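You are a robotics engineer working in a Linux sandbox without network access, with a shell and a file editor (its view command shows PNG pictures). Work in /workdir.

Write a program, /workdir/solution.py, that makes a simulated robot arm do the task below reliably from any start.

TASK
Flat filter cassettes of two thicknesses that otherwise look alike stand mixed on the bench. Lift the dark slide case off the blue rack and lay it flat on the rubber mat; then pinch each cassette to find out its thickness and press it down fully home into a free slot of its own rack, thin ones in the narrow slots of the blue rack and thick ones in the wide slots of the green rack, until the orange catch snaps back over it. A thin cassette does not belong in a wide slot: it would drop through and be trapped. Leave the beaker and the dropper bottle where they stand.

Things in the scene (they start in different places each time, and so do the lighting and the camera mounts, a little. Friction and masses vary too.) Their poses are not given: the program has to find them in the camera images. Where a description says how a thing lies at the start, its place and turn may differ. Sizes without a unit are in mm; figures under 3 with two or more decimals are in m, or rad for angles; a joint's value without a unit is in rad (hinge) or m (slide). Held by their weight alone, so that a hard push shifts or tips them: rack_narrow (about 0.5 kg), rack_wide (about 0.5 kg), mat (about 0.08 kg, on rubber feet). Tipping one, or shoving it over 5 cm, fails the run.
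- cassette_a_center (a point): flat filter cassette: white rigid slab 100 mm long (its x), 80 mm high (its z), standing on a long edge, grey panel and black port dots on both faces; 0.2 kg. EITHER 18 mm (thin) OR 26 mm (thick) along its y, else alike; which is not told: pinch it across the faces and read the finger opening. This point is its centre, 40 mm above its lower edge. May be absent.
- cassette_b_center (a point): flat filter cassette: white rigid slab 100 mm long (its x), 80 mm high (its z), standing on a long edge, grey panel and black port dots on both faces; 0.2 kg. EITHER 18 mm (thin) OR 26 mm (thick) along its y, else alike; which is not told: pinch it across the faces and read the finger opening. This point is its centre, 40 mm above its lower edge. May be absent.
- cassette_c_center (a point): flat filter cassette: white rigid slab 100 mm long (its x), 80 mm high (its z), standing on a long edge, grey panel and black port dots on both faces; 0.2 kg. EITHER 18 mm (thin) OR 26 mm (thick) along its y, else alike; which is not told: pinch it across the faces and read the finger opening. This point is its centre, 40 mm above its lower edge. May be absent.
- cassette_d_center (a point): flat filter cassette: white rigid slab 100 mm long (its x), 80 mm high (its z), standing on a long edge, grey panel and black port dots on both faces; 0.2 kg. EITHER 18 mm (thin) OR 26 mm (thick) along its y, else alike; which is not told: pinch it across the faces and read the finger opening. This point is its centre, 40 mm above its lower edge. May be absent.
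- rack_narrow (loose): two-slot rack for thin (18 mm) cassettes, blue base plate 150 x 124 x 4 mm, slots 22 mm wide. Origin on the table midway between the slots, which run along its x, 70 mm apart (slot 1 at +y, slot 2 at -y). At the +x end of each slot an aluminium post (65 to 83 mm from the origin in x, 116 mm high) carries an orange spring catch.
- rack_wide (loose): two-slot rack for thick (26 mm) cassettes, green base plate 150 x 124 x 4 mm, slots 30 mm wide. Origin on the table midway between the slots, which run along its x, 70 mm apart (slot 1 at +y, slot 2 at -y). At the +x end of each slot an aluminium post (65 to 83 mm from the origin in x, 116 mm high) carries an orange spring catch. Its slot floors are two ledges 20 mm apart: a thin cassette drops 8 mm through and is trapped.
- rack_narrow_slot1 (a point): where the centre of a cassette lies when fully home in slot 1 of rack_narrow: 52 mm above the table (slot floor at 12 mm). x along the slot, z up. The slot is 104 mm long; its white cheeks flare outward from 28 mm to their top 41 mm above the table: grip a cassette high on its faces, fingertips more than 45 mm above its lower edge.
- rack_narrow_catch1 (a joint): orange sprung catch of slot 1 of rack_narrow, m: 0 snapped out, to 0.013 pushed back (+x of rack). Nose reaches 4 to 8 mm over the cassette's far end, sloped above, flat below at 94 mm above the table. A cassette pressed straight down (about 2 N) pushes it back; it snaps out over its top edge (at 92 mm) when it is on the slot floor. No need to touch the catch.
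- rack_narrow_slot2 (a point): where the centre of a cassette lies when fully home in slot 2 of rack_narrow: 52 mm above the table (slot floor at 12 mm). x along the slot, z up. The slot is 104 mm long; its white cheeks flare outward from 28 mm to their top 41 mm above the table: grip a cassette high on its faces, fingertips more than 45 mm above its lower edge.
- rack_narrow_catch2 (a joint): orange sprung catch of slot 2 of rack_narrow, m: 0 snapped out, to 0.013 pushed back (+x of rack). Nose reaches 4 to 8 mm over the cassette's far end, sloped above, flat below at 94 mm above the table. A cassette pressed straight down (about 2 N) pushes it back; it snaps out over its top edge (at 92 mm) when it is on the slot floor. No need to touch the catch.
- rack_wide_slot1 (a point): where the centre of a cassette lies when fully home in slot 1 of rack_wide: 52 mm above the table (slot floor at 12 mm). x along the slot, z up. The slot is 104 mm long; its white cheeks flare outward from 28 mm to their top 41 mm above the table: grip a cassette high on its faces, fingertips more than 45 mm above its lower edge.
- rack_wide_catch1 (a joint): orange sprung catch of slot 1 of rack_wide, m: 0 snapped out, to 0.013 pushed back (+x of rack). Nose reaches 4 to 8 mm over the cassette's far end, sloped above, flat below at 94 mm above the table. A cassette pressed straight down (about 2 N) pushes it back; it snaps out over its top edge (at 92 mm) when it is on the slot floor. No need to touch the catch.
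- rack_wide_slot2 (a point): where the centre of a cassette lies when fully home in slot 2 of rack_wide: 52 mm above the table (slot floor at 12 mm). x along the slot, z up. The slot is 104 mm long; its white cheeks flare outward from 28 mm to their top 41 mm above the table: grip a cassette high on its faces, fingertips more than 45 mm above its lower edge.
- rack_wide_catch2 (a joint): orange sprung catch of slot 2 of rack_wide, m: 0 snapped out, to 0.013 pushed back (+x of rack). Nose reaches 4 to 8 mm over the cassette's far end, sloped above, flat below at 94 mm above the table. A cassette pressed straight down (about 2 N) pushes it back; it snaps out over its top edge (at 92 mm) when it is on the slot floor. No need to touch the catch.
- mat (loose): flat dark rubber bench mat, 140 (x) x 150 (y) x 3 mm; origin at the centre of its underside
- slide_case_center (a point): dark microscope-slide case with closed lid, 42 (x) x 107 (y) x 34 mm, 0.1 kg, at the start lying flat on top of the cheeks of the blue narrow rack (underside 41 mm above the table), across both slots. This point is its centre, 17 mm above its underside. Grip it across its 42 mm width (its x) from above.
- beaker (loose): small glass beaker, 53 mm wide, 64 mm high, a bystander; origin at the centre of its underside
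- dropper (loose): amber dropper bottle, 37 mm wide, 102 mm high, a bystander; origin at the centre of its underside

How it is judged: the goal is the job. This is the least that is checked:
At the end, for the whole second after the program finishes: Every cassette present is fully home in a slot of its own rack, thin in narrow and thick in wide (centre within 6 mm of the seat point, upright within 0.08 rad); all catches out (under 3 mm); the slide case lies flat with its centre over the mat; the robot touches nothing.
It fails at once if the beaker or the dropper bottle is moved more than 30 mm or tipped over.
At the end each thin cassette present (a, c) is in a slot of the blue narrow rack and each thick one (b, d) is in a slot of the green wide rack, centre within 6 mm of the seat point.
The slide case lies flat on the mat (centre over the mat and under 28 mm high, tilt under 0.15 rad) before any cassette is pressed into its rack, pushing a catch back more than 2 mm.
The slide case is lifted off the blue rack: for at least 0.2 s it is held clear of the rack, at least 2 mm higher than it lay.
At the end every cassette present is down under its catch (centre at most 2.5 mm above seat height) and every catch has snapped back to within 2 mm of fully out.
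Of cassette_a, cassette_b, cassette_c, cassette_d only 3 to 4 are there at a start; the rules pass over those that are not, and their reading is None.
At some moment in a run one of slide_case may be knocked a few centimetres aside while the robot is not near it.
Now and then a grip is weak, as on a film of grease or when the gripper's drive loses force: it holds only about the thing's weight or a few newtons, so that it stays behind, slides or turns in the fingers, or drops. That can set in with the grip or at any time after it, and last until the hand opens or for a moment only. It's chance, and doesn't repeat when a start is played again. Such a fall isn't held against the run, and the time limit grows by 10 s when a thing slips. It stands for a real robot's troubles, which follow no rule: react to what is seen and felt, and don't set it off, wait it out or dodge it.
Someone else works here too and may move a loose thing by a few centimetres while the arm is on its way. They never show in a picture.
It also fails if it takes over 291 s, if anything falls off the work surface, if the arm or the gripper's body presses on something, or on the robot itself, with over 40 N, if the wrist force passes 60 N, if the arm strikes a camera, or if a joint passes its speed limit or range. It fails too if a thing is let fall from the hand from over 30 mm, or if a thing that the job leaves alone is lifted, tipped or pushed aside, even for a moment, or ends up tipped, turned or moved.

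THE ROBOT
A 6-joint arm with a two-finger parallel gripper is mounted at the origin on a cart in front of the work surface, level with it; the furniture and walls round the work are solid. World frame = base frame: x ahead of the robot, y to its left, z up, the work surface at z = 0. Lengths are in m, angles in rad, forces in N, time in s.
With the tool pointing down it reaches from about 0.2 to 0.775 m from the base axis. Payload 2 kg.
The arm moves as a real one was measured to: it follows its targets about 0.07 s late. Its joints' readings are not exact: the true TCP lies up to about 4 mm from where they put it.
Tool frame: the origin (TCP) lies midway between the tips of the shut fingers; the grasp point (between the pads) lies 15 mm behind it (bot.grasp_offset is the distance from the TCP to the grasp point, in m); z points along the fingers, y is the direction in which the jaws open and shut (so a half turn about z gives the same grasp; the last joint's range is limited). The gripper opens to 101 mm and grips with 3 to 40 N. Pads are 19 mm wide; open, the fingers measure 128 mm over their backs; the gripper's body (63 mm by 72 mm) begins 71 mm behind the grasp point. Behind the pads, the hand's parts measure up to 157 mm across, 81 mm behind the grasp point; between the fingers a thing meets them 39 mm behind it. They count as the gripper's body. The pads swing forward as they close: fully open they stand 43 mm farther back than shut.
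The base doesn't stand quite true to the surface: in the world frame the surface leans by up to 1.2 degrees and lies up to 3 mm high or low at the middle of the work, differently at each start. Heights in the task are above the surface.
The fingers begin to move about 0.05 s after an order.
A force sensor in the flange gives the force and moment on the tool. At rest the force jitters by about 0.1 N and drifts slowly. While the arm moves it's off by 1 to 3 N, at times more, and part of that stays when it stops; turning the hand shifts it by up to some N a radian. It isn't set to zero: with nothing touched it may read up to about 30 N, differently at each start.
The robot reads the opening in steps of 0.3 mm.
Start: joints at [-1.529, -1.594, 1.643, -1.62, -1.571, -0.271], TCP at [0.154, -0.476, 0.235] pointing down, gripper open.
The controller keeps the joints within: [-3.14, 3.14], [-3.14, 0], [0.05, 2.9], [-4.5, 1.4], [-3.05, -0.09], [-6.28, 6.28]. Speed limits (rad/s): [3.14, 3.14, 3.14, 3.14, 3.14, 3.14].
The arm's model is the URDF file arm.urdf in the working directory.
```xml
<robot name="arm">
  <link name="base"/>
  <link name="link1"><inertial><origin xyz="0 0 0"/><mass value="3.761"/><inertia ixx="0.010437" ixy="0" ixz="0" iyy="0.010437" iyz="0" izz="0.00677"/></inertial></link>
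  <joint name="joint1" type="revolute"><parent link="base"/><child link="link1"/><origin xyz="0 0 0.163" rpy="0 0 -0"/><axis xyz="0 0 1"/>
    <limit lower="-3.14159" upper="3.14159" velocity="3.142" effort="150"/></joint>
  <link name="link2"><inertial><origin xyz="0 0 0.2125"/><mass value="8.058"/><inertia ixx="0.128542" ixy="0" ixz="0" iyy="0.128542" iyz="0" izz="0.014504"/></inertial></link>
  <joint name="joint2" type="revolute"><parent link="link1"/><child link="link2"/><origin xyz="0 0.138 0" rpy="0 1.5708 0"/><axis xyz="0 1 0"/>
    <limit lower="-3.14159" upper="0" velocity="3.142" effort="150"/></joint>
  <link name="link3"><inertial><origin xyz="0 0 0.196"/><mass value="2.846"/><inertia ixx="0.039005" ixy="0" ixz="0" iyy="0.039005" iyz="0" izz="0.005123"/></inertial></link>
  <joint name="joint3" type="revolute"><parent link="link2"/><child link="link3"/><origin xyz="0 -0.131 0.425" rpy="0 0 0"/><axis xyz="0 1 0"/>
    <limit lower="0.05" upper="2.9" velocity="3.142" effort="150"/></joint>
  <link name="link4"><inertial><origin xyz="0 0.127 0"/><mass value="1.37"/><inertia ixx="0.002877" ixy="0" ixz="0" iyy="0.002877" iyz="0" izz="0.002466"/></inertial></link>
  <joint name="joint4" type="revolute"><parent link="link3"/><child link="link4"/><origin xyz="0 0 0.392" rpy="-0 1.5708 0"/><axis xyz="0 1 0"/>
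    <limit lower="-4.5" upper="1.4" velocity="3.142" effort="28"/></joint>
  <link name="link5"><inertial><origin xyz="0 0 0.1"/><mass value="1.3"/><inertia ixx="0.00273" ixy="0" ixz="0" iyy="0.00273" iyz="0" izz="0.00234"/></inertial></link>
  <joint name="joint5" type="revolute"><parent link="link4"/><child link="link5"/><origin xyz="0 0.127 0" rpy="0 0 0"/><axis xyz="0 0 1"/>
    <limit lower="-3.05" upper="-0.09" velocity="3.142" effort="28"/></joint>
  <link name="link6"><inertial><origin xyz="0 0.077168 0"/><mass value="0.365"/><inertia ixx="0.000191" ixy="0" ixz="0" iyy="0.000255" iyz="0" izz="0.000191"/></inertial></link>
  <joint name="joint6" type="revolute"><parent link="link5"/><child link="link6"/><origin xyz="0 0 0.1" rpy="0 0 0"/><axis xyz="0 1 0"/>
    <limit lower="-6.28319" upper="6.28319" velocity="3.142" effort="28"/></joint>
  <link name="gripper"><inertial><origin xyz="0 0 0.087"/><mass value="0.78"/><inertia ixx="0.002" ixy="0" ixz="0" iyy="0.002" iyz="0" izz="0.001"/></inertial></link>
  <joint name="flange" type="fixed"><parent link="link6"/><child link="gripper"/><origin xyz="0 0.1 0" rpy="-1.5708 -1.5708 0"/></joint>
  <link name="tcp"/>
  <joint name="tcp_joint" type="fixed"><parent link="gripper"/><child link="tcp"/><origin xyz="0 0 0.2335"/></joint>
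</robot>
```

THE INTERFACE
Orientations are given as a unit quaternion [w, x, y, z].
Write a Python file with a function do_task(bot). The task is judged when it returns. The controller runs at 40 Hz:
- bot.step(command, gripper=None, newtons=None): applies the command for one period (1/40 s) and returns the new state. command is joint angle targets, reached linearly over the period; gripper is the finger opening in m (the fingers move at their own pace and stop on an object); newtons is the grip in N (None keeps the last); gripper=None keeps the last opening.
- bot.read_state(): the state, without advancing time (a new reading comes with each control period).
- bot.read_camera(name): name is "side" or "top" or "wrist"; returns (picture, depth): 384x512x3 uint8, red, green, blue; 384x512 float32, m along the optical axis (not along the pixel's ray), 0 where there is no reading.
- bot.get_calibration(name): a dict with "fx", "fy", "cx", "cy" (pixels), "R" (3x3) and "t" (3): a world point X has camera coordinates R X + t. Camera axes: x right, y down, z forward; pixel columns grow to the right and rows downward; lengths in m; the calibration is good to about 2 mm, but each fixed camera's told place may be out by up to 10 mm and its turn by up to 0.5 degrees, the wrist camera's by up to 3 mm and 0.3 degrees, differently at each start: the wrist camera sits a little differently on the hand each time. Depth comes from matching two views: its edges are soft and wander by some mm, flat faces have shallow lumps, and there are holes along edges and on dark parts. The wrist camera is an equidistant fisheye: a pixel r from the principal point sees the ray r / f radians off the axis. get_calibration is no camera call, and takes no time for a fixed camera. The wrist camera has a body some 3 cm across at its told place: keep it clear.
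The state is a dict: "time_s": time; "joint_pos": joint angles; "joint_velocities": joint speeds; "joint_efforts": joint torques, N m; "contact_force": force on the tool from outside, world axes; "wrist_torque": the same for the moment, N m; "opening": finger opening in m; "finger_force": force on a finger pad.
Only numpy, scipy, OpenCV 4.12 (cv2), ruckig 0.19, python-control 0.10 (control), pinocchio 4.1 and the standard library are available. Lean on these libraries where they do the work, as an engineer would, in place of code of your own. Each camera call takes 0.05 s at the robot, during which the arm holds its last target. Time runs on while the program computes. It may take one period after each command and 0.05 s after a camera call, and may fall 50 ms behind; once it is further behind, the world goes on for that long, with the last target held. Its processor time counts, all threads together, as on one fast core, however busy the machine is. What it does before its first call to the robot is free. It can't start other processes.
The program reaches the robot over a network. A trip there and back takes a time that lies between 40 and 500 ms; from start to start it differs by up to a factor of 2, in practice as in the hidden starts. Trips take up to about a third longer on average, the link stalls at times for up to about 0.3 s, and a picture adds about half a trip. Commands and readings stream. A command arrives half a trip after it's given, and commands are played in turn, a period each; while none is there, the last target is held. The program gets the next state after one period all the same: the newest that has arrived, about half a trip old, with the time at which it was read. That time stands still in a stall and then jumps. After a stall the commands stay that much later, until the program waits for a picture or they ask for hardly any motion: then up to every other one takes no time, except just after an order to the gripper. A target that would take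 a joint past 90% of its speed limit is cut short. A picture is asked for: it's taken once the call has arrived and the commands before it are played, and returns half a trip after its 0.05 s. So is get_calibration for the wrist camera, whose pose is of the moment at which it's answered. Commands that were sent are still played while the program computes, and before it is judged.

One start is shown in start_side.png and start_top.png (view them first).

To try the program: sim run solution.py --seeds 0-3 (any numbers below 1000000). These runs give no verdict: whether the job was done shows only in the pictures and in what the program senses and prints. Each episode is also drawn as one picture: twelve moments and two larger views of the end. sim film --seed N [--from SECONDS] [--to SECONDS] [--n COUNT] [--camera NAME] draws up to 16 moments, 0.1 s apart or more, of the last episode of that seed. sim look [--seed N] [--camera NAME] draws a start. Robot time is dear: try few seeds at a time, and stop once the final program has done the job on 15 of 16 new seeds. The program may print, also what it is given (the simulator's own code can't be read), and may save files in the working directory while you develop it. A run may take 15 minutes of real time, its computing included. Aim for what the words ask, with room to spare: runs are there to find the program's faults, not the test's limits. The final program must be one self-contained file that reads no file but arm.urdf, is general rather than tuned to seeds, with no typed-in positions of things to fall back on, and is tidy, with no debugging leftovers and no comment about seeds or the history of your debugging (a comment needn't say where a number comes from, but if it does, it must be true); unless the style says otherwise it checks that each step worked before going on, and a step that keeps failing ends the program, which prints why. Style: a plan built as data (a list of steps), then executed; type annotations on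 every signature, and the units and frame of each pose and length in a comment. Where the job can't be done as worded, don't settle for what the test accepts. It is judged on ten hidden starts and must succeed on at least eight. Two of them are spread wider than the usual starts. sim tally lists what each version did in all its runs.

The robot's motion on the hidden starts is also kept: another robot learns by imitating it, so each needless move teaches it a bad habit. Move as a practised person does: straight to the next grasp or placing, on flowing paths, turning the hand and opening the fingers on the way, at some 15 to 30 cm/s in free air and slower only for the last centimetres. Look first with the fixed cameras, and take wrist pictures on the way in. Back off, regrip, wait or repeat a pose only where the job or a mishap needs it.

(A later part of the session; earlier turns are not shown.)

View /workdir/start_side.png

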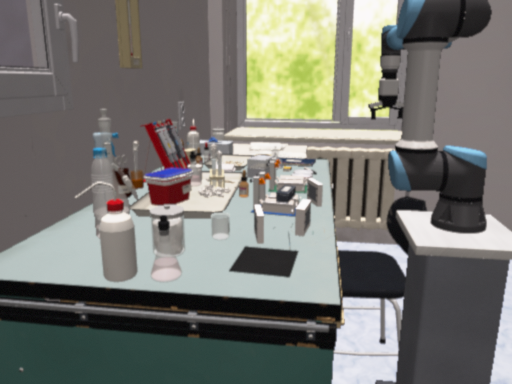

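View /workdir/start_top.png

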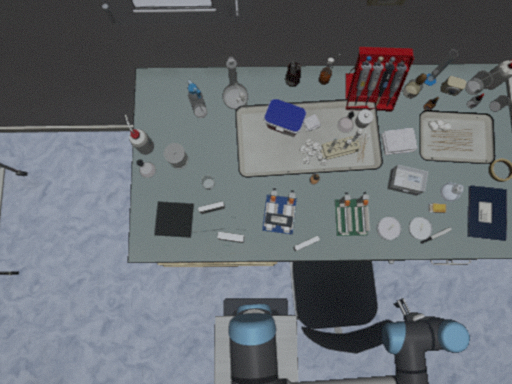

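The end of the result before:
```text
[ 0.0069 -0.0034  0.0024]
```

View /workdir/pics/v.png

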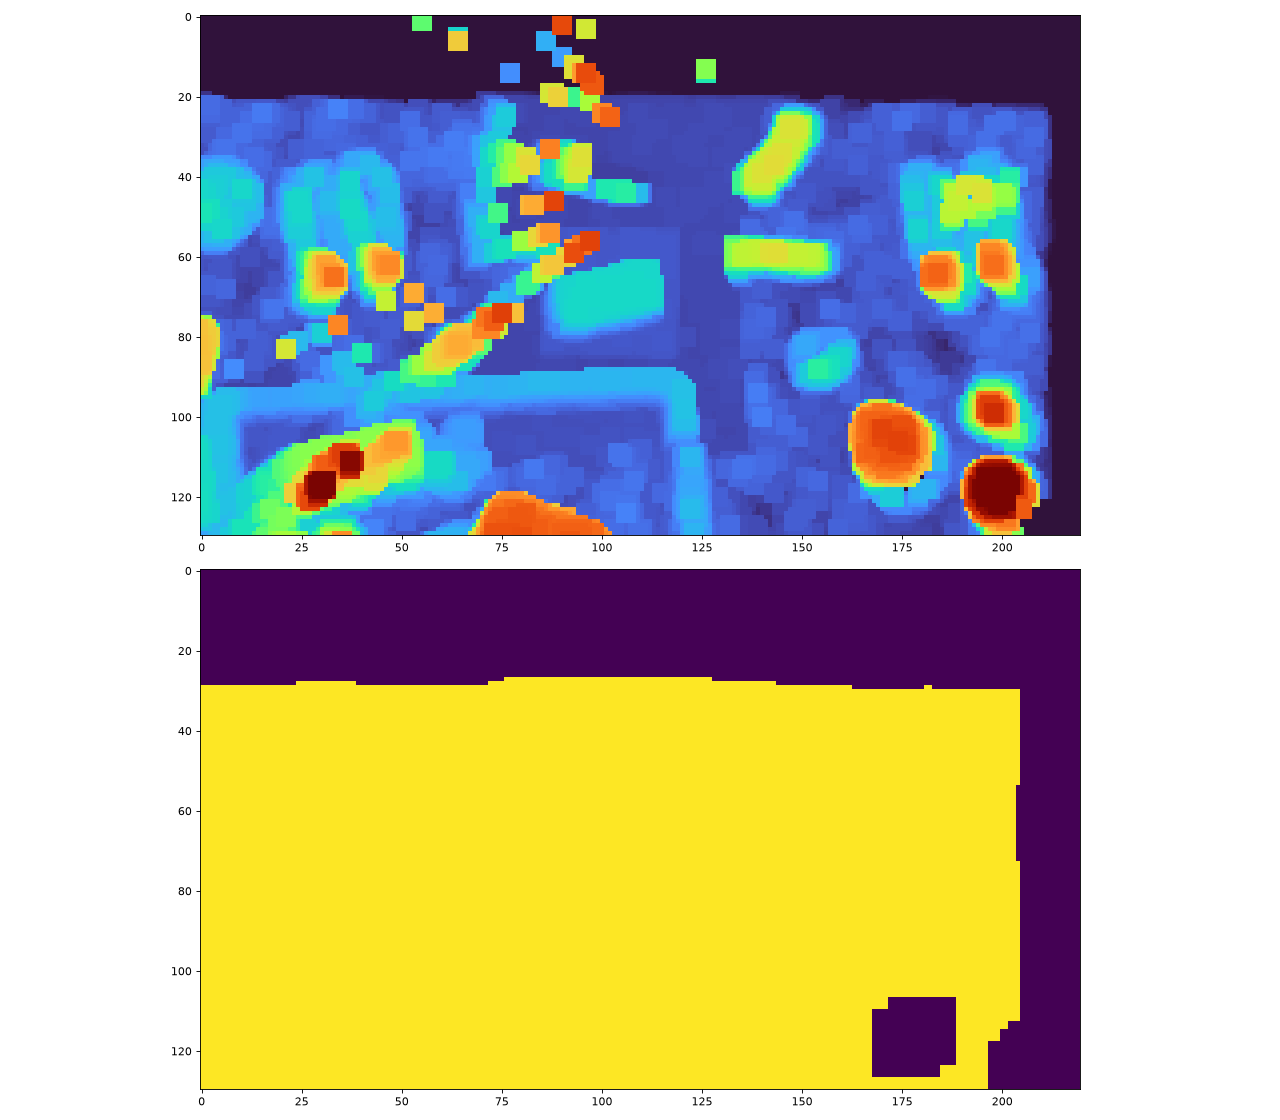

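```bash
cd /workdir; export OMP_NUM_THREADS=1 OPENBLAS_NUM_THREADS=1
PYTHONPATH=dev python - <<'E'
from ed import *
rep('''    def pixels(self''','''    def steady(self) -> Array:
        """The pixels whose depth is not smeared across an edge."""
        spread = cv2.morphologyEx(self.depth, cv2.MORPH_GRADIENT, np.ones((3, 3), np.uint8))
        return self.valid & (spread < (0.008 if self.camera.fisheye else 0.08))

    def pixels(self''')
between('def obstacles','class Relief','''def plan_grasp(view: View, top: Pose, width: float, bite: float, opening: float) -> tuple[Pose, float]:
    """The hand's pose and its opening (m) for pinching a thing of this width `bite` below its top (m).

    Where a neighbour is in their way the fingers open less, keep to one side, or take it off centre or shallower."""
    around = view.world[view.steady() & view.between(0.01, POST_TOP + 0.005)]
    around = around[np.linalg.norm(around[:, :2] - top[:2, 3], axis=1) < 0.12]
    tight = width + 0.012
    for depth, x, (gap, y) in product((bite, 0.55 * bite), (0.0, -0.012, 0.012, -0.024, 0.024, -0.036, 0.036),
                                      ((opening, 0.0), (tight, 0.0), (tight, 0.003), (tight, -0.003))):
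        hand = top @ pose(x, y, -depth - setback(width))
        along, across, up = apply(inverse(hand), around).T
        above_tips = up - setback(gap)
        backs = gap / 2 + np.interp(above_tips, (0.022, 0.030, 0.045), (0.015, 0.023, 0.031))
        beside = (np.abs(across) > gap / 2 - 0.001) & (np.abs(across) < backs)
        if np.count_nonzero(beside & (above_tips > -0.003) & (np.abs(along) < 0.016)) < 15:
            print('  reach', gap, depth, x, y)  #DBG
            return hand, gap
    raise StepFailed("there is no room for the fingers")


''')
between('        """Bring the open fingers (m) down','        way = [Waypoint(hand @ pose(z=bite','''        """Bring the open fingers down either side of a thing; the arguments are those of plan_grasp."""
        hand, gap = plan_grasp(view, top, width, bite, opening)
''')
rep('''            seen = view.valid & (view.height > -0.015) & (view.height < (0.5 if view is views[0] else POST_TOP + 0.01))
''','''            seen = view.steady() & (view.height > -0.015) & (view.height < 0.5)
            if view is not views[0]:  # leave out the robot, with a border
                seen &= cv2.dilate(np.uint8(view.valid & (view.height > POST_TOP + 0.01)), np.ones((9, 9), np.uint8)) == 0
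''')
rep('''            grip, turn, height = pose(z=-0.012) @ behind, 0.0, down
            if not is_clear(obstacles(view, top), top @ grip, opening):
                raise StepFailed("there is no room for the fingers")
''','''            hand, opening = plan_grasp(view, top, CASSETTE_HEIGHT, 0.013, opening)
            grip, turn, height = inverse(top) @ hand, 0.0, down
''')
save()
E
python dev/rl.py;  sim run dev/topple.py --seeds 4,9
```

View /workdir/pics/v.png

```text
[ 0.0069 -0.0034  0.0024]
seed 4: ran (43.5 s, 0.62 s of it while the program computed)
  peaks (forces smoothed over 0.04 s; joint_speed as a share of its limit): {'wrist_N': 21.1, 'joint_speed': 0.77}
  printed:
    case score 0.0059
    0.0 take the slide case
      reach 0.064 0.023 0.0 0.0
      pinch 0.04158 16.3
    6.2 lay the slide case on the mat
      lid [-0.001   0.0011  0.0283  0.      0.0036  0.    ] [ 0.5999 -0.0357  0.0369 -1.3255  0.0049  0.0001]
    11.0 topple
    16.1 pinch a cassette
    At 17 s, trying again to pinch a cassette: the cassette has fallen over.
    16.9 stand the cassette up
      tip False 0.0264 0.0994 0.0783 [1.        0.0157234] 1.5707963267948966 [ 0.522 -0.183  0.031  0.599  0.013  0.   ] [ 0.522 -0.183  0.005  0.599  0.013  0.   ]
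      pinch 0.07919999999999999 42.4
      tip True 0.1 0.081 0.0248 [ 0.08659411 -1.        ] 1.5707963267948966 [ 0.524 -0.182  0.105 -0.985  0.    -0.007] [ 0.503 -0.196  0.005  0.586  0.007  0.   ]
      pinch 0.02541 28.1
    34.6 pinch a cassette
      reach 0.046 0.03 0.0 0.0
      pinch 0.02574 13.6
    37.6 carry the cassette to its rack
      held [-0.0006  0.0001  0.0327  0.0025  0.0174  0.0007]
    39.5 press the cassette home
      seat [ 0.0009  0.0011 -0.006 ] proud 0.0004 lean 0.003 catch -0.0001
    Done: 1 cassettes are home and the slide case is on the mat.
    log 73108
seed 9: ran (49.72 s, 0.7 s of it while the program computed)
  peaks (forces smoothed over 0.04 s; joint_speed as a share of its limit): {'wrist_N': 19.69, 'joint_speed': 0.88}; upsets: ['slide_case knocked at 44.6 s']
  printed:
    case score 0.0056
    0.0 take the slide case
      reach 0.064 0.023 0.0 0.0
      pinch 0.04158 15.7
    5.1 lay the slide case on the mat
      lid [-0.0009 -0.0003  0.0281  0.      0.0058  0.    ] [ 0.4617  0.3672  0.0368 -1.3749  0.0022  0.0016]
    9.7 topple
    14.3 pinch a cassette
    At 15 s, trying again to pinch a cassette: the cassette has fallen over.
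    15.2 stand the cassette up
    At 17 s, trying again to stand the cassette up: there is no room for the fingers.
    16.8 stand the cassette up
      reach 0.092 0.00715 0.036 -0.003
      tip False 0.0263 0.0991 0.0785 [-1.        -0.0629284] 0.0 [ 0.609  0.151  0.029 -1.6   -0.011 -0.008] [ 0.561  0.202  0.002 -0.029  0.008 -0.011]
      pinch 0.07887 35.8
      tip False 0.0263 0.1002 0.0789 [ 1. -1.] 1.5707963267948966 [ 0.561  0.199  0.029 -0.052  0.005 -0.008] [ 0.461  0.204  0.003 -0.052  0.005 -0.008]
      pinch 0.07919999999999999 46.7
      tip True 0.0999 0.0796 0.0251 [0.01938479 0.06232293] 1.5707963267948966 [ 0.462  0.207  0.103 -1.644 -0.006 -0.008] [ 0.436  0.208  0.003 -0.073  0.008 -0.006]
      pinch 0.02541 27.0
    43.9 pinch a cassette
      reach 0.046 0.03 0.0 0.0
      pinch 0.02574 13.2
    46.9 carry the cassette to its rack
    At 48 s, trying again to carry the cassette to its rack: the way leads out of the arm's reach.
    48.0 carry the cassette to its rack
    At 48 s, trying again to carry the cassette to its rack: the way leads out of the arm's reach.
    48.1 carry the cassette to its rack
    At 48 s, trying again to carry the cassette to its rack: the way leads out of the arm's reach.
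    48.3 carry the cassette to its rack
    Stopped: could not carry the cassette to its rack: the way leads out of the arm's reach.
    log 30375
seed 4 drawn, picture: /workdir/pics/film_41_4.png
seed 9 drawn, picture: /workdir/pics/film_41_9.png
2 run
```

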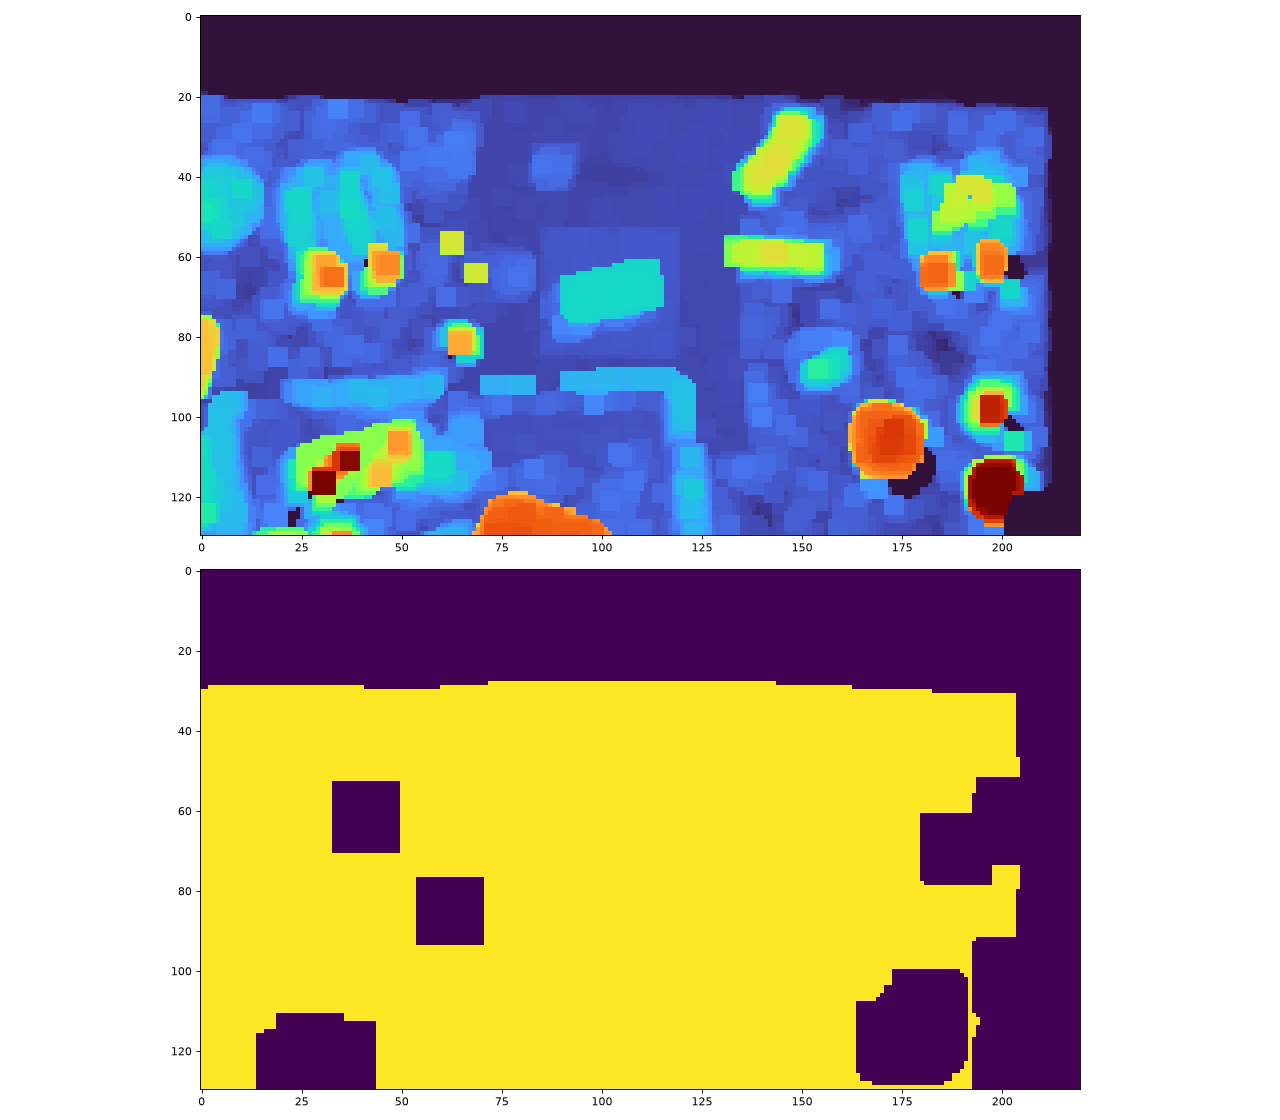

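```bash
cd /workdir; export OMP_NUM_THREADS=1 OPENBLAS_NUM_THREADS=1
PYTHONPATH=dev python - <<'E'
from ed import *
rep('''            seconds = max(np.linalg.norm(change[:3]) / waypoint.speed, np.linalg.norm(change[3:]) / TURN_RATE)
''','''            if abs(change[3]) > 1.0 and abs(self.target[0] - self.target[5] + change[3]) > 3.9:
                change[3] -= math.copysign(2 * np.pi, change[3])  # the long way round unwinds the last joint
            tilt = max(abs(start[4]), abs(start[4] + change[4]))  # a leaning hand swings the wrist as it turns
            turning = np.abs(change[3:]).sum() * (1 + tilt / 2) / TURN_RATE
            seconds = max(np.linalg.norm(change[:3]) / waypoint.speed, turning)
''')
save()
E
cat > dev/drop.py <<'E'
import sys;sys.path[:0]=['/workdir','/workdir/dev']
import logged,solution as S,numpy as np
from tour import fk
class B:
    def __init__(s,b): s.b=b;s.n=0;s.when=np.random.default_rng(int(abs(b.get_calibration('top')['t'][1])*1e7)).integers(3,40)
    def __getattr__(s,k): return getattr(s.b,k)
    def step(s,q,gripper=None,newtons=None):
        st=s.b.read_state()
        if s.n>=s.when or (st['opening']<.03 and st['finger_force']>3 and fk(q)[2,3]>.17): s.n+=1
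        if s.when<=s.n<s.when+3: gripper=.035
        if s.n==s.when+3: gripper=0.0
        return s.b.step(q,gripper=gripper,newtons=newtons)
def do_task(bot): logged.do_task(B(bot))
E
cat > dev/short.py <<'E'
import sys;sys.path[:0]=['/workdir','/workdir/dev']
import logged,solution as S,numpy as np
orig=S.Arm.set_down;cnt=[0]
def sd(self,way,force):
    if force==7.0:
        cnt[0]+=1
        if cnt[0] in(1,3,5):
            w=way[-1];self.move(way[:-1]+[S.Waypoint(S.pose(z={1:.002,3:.015,5:.05}[cnt[0]])@w.hand,w.speed)]);return
    orig(self,way,force)
def do_task(bot):
    S.Arm.set_down=sd;logged.do_task(bot)
E
sim run dev/short.py --seeds 11 | grep -v -e 'case score' -e glance; sim run dev/drop.py --seeds 12-14| grep -v -e 'case score' -e glance -e 'on mat'
```

```text
seed 11: ran (57.4 s, 1.61 s of it while the program computed)
  peaks (forces smoothed over 0.04 s; joint_speed as a share of its limit): {'wrist_N': 29.26, 'joint_speed': 0.66}; upsets: ['slide_case knocked at 28.3 s']
  printed:
    0.0 take the slide case
      reach 0.064 0.023 0.0 0.0
      pinch 0.04158 16.0
    6.0 lay the slide case on the mat
      lid [-0.0005 -0.      0.0283  0.      0.0053  0.    ] [ 0.6335 -0.092   0.0363 -1.5973 -0.0031 -0.0014]
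    11.0 pinch a cassette
      reach 0.046 0.03 0.0 0.0
      pinch 0.02574 13.2
    14.5 carry the cassette to its rack
      held [-0.0001 -0.0003  0.0318 -0.0017  0.0063 -0.0011]
      case on mat [-0. -0.]
    16.5 press the cassette home
      seat [ 0.0004  0.0015 -0.0026] proud 0.0035 lean 0.002 catch 0.0003
    At 19 s, trying again to press the cassette home: the catch has not snapped over the cassette.
    19.0 grip the cassette afresh
      pinch 0.02574 14.8
    20.0 press the cassette home
      seat [-0.0002  0.0002  0.0005] proud 0.0005 lean 0.003 catch 0.0005
      case on mat [-0.003  0.   ]
    22.8 pinch a cassette
      reach 0.046 0.03 0.0 0.0
      pinch 0.01749 15.6
    27.0 carry the cassette to its rack
      held [ 0.0002  0.0008  0.0326 -0.     -0.0092  0.0015]
    29.4 press the cassette home
      seat [-0.     -0.0001  0.0069] proud 0.0165 lean 0.013 catch 0.0035
    At 31 s, trying again to press the cassette home: the catch has not snapped over the cassette.
    31.1 grip the cassette afresh
      pinch 0.01749 13.0
    32.3 press the cassette home
      seat [0.0005 0.0003 0.0024] proud 0.0018 lean 0.010 catch 0.0005
      case on mat [-0.02   0.041]
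    33.3 pinch a cassette
      reach 0.046 0.03 0.0 0.0
      pinch 0.01782 12.9
    36.8 carry the cassette to its rack
      held [-0.0004  0.0007  0.0324  0.0003  0.0049  0.0009]
    39.0 press the cassette home
    At 41 s, trying again to press the cassette home: the cassette did not enter the slot.
    41.0 carry the cassette to its rack
      held [-0.0004  0.0008  0.0325  0.0006  0.0044  0.0009]
    42.1 press the cassette home
      seat [0.0002 0.0002 0.0001] proud 0.0003 lean 0.002 catch 0.0003
      case on mat [-0.02   0.041]
    44.8 pinch a cassette
      reach 0.046 0.03 0.0 0.0
      pinch 0.02574 13.9
    48.6 carry the cassette to its rack
      held [ 0.0003  0.0007  0.0321  0.0002  0.0279 -0.0016]
    51.9 press the cassette home
      seat [0.0015 0.0004 0.0119] proud 0.0006 lean 0.004 catch -0.0003
    54.8 withdraw
    55.6 check that no cassette is left
    55.6 check that the slide case is on the mat
      case on mat [-0.017  0.041]
    Done: 4 cassettes are home and the slide case is on the mat.
    log 23209
seed 11 drawn, picture: /workdir/pics/film_42_11.png
1 run
seed 12: ran (48.42 s, 1.16 s of it while the program computed)
  peaks (forces smoothed over 0.04 s; joint_speed as a share of its limit): {'wrist_N': 18.5, 'joint_speed': 0.58}; upsets: ['slide_case knocked at 13.4 s']
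  printed:
    0.0 take the slide case
      reach 0.064 0.023 0.0 0.0
      pinch 0.04158 15.8
    5.2 lay the slide case on the mat
      lid [-0.0005  0.0012  0.028   0.      0.0035  0.    ] [ 0.6066  0.2767  0.0368 -1.4962  0.003   0.0009]
    9.4 pinch a cassette
      reach 0.046 0.03 0.0 0.0
      pinch 0.02574 15.3
    12.6 carry the cassette to its rack
    At 14 s, trying again to carry the cassette to its rack: it slipped out of the fingers.
    14.4 pinch a cassette
      reach 0.046 0.03 0.0 0.0
      pinch 0.01782 12.9
    17.5 carry the cassette to its rack
      held [-0.0008  0.0004  0.032   0.0013  0.0144  0.0014]
    19.3 press the cassette home
      seat [ 0.      0.0001 -0.0097] proud -0.0002 lean 0.004 catch 0.0001
    22.1 pinch a cassette
    At 24 s, trying again to pinch a cassette: the cassette has fallen over.
    24.0 stand the cassette up
    26.2 search the bench
    28.9 pinch a cassette
    At 32 s, trying again to pinch a cassette: the cassette does not stand where it was.
    32.5 stand the cassette up
    33.3 search the bench
    36.1 pinch a cassette
    At 40 s, trying again to pinch a cassette: the cassette does not stand where it was.
    39.7 stand the cassette up
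    40.4 search the bench
    43.2 pinch a cassette
    Stopped: could not pinch a cassette: the cassette does not stand where it was.
    log 51139
seed 13: ran (42.88 s, 1.12 s of it while the program computed)
  peaks (forces smoothed over 0.04 s; joint_speed as a share of its limit): {'wrist_N': 20.38, 'joint_speed': 0.56}; upsets: ['cassette_a was moved 32 mm at 7.2 s']
  printed:
    0.0 take the slide case
      reach 0.064 0.023 0.0 0.0
      pinch 0.04158 16.1
    4.0 lay the slide case on the mat
      lid [-0.0006 -0.0005  0.028   0.      0.0018  0.    ] [ 0.584  -0.1088  0.0368 -1.6719  0.0004  0.002 ]
    8.4 pinch a cassette
      reach 0.046 0.03 0.0 0.0
      pinch 0.02574 13.2
    11.7 carry the cassette to its rack
    At 14 s, trying again to carry the cassette to its rack: it slipped out of the fingers.
    13.5 pinch a cassette
      reach 0.046 0.03 0.0 0.0
      pinch 0.01749 14.1
    16.5 carry the cassette to its rack
      held [-0.0013  0.0001  0.0317  0.0006  0.01    0.0006]
    19.6 press the cassette home
      seat [ 0.0003  0.0014 -0.0088] proud -0.0000 lean 0.002 catch 0.0001
    22.6 pinch a cassette
      reach 0.046 0.03 0.0 0.0
      pinch 0.01749 13.7
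    26.1 carry the cassette to its rack
      held [-0.0003  0.0002  0.0318  0.0018  0.0074  0.0006]
    28.1 press the cassette home
      seat [-0.0004  0.0006  0.0017] proud 0.0000 lean 0.001 catch 0.0001
    30.7 pinch a cassette
      reach 0.046 0.03 0.0 0.0
      pinch 0.02574 13.9
    35.0 carry the cassette to its rack
      held [-0.0003  0.0002  0.0311 -0.001   0.0075  0.0006]
    37.4 press the cassette home
      seat [ 0.0003 -0.0011  0.0094] proud 0.0000 lean 0.002 catch -0.0001
    40.3 withdraw
    41.1 check that no cassette is left
    41.1 check that the slide case is on the mat
    Done: 3 cassettes are home and the slide case is on the mat.
    log 22853
seed 14: ran (50.85 s, 1.35 s of it while the program computed)
  peaks (forces smoothed over 0.04 s; joint_speed as a share of its limit): {'wrist_N': 21.65, 'joint_speed': 0.66}; upsets: ['slide_case knocked at 20.2 s']
  printed:
    0.0 take the slide case
      reach 0.064 0.023 0.0 0.0
      pinch 0.04158 15.6
    3.8 lay the slide case on the mat
      lid [-0.0005  0.0003  0.0279  0.      0.0022  0.    ] [ 0.5405  0.3358  0.0371 -1.4431  0.0046  0.0002]
    9.7 pinch a cassette
      reach 0.046 0.03 0.0 0.0
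      pinch 0.02574 13.5
    13.7 carry the cassette to its rack
    At 16 s, trying again to carry the cassette to its rack: nothing is seen between the fingers.
    15.7 carry the cassette to its rack
    At 16 s, trying again to carry the cassette to its rack: it slipped out of the fingers.
    16.1 pinch a cassette
      reach 0.046 0.03 0.0 0.0
      pinch 0.02574 14.4
    18.8 carry the cassette to its rack
    18.8 press the cassette home
      seat [-0.0007 -0.0002  0.0069] proud -0.0001 lean 0.002 catch 0.0001
    20.1 pinch a cassette
      reach 0.046 0.03 0.0 0.0
      pinch 0.01749 14.1
    23.3 carry the cassette to its rack
    At 24 s, trying again to carry the cassette to its rack: it slipped out of the fingers.
    24.2 pinch a cassette
      reach 0.046 0.03 0.0 0.0
      pinch 0.01782 13.2
    26.7 carry the cassette to its rack
      held [-0.0009  0.0003  0.0317  0.0021  0.0065  0.0005]
    29.6 press the cassette home
      seat [-0.0001 -0.     -0.0004] proud 0.0000 lean 0.003 catch 0.0003
    32.4 pinch a cassette
      reach 0.046 0.03 0.0 0.0
      pinch 0.02574 13.8
    35.9 carry the cassette to its rack
      held [-0.001   0.0004  0.0316 -0.0001  0.0052 -0.0009]
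    38.0 press the cassette home
      seat [ 0.0007 -0.0001  0.0016] proud -0.0005 lean 0.006 catch -0.0005
    40.6 pinch a cassette
      reach 0.046 0.03 0.0 0.0
      pinch 0.01749 14.4
    43.7 carry the cassette to its rack
      held [-0.0006  0.0003  0.0317  0.0026  0.0064  0.0004]
    45.9 press the cassette home
      seat [-0.      0.0003 -0.0008] proud -0.0000 lean 0.001 catch -0.0005
    48.4 withdraw
    49.2 check that no cassette is left
    49.2 check that the slide case is on the mat
    Done: 4 cassettes are home and the slide case is on the mat.
    log 75111
seed 12 drawn, picture: /workdir/pics/film_45_12.png
seed 13 drawn, picture: /workdir/pics/film_45_13.png
seed 14 drawn, picture: /workdir/pics/film_45_14.png
3 run
```

```bash
cd /workdir; python dev/pl.py 51139 13 34; python - <<'E'
import sys;sys.path.insert(0,'dev')
from rl import *
view=load(23209)
L=[cv2.resize(view(t).picture[70:230,220:340,::-1],None,fx=4,fy=4,interpolation=cv2.INTER_CUBIC) for t in(18.95,22.5,31.05,33.1)]
cv2.imwrite('pics/v.png',np.hstack(L))
cal,log,p=pickle.load(open('data/run_23209.pkl','rb'));print([round(x[3]['time_s'],2) for x in p if x[0]=='wrist'])
print(' '.join(f"{s['time_s']:.1f}:{fk(s['joint_pos'])[2,3]*1e3:.1f}/{s['contact_force'][2]:.0f}/{s['finger_force']:.0f}" for q,g,n,s in log[::3] if 18.3<s['time_s']<22.8 or 32<s['time_s']<33.3))
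E
```

View /workdir/pics/v.png

View /workdir/pics/v2.png

```text
[4.44, 8.85, 10.82, 12.88, 16.48, 18.96, 22.52, 25.44, 29.36, 31.14, 32.99, 35.23, 39.03, 41.0, 42.08, 44.45, 47.02, 51.92, 54.45]
18.4:80.0/-7/13 18.4:75.6/-10/13 18.5:71.1/-10/13 18.5:69.8/-9/13 18.5:69.8/-9/13 18.7:64.2/-10/13 19.1:63.9/-10/13 19.2:63.9/-9/0 19.2:64.1/-8/0 19.3:64.2/-8/0 19.4:64.2/-8/0 19.5:64.3/-8/0 19.5:64.6/-8/0 19.6:65.2/-8/0 19.7:65.9/-9/0 19.8:66.4/-9/0 19.8:66.5/-9/0 19.9:66.5/-9/0 20.0:66.6/-7/15 20.0:66.6/-8/15 20.1:66.6/-7/15 20.2:66.6/-8/15 20.3:66.6/-7/13 20.3:66.4/-8/12 20.4:65.8/-8/12 20.5:65.1/-7/12 20.6:64.6/-7/12 20.7:64.3/-7/12 20.7:63.7/-7/12 20.8:63.0/-7/12 20.9:62.5/-7/12 21.0:61.9/-7/12 21.0:61.3/-7/12 21.1:60.8/-7/12 21.2:60.2/-7/12 21.3:59.6/-6/12 21.3:59.0/-7/12 21.4:58.4/-7/12 21.5:57.8/-7/12 21.6:57.2/-7/12 21.6:56.7/-7/12 21.7:56.2/-7/12 21.8:55.5/-7/12 21.9:55.0/-7/12 21.9:54.4/-7/12 22.0:53.8/-7/12 22.1:53.2/-7/12 22.2:52.6/-7/12 22.2:52.1/-7/12 22.3:51.7/-8/12 22.7:52.0/-9/12 22.7:52.0/-8/0 32.0:74.1/-9/0 32.1:74.2/-9/0 32.2:74.3/-7/13 32.3:74.3/-7/13 32.4:74.3/-7/13 32.4:74.3/-7/13 32.5:74.2/-3/13 32.6:74.0/11/15 32.6:73.3/21/17 32.7:72.5/-8/14 32.8:73.8/-10/13 33.1:73.9/-10/13 33.2:73.9/-10/13 33.3:74.0/-9/0
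```

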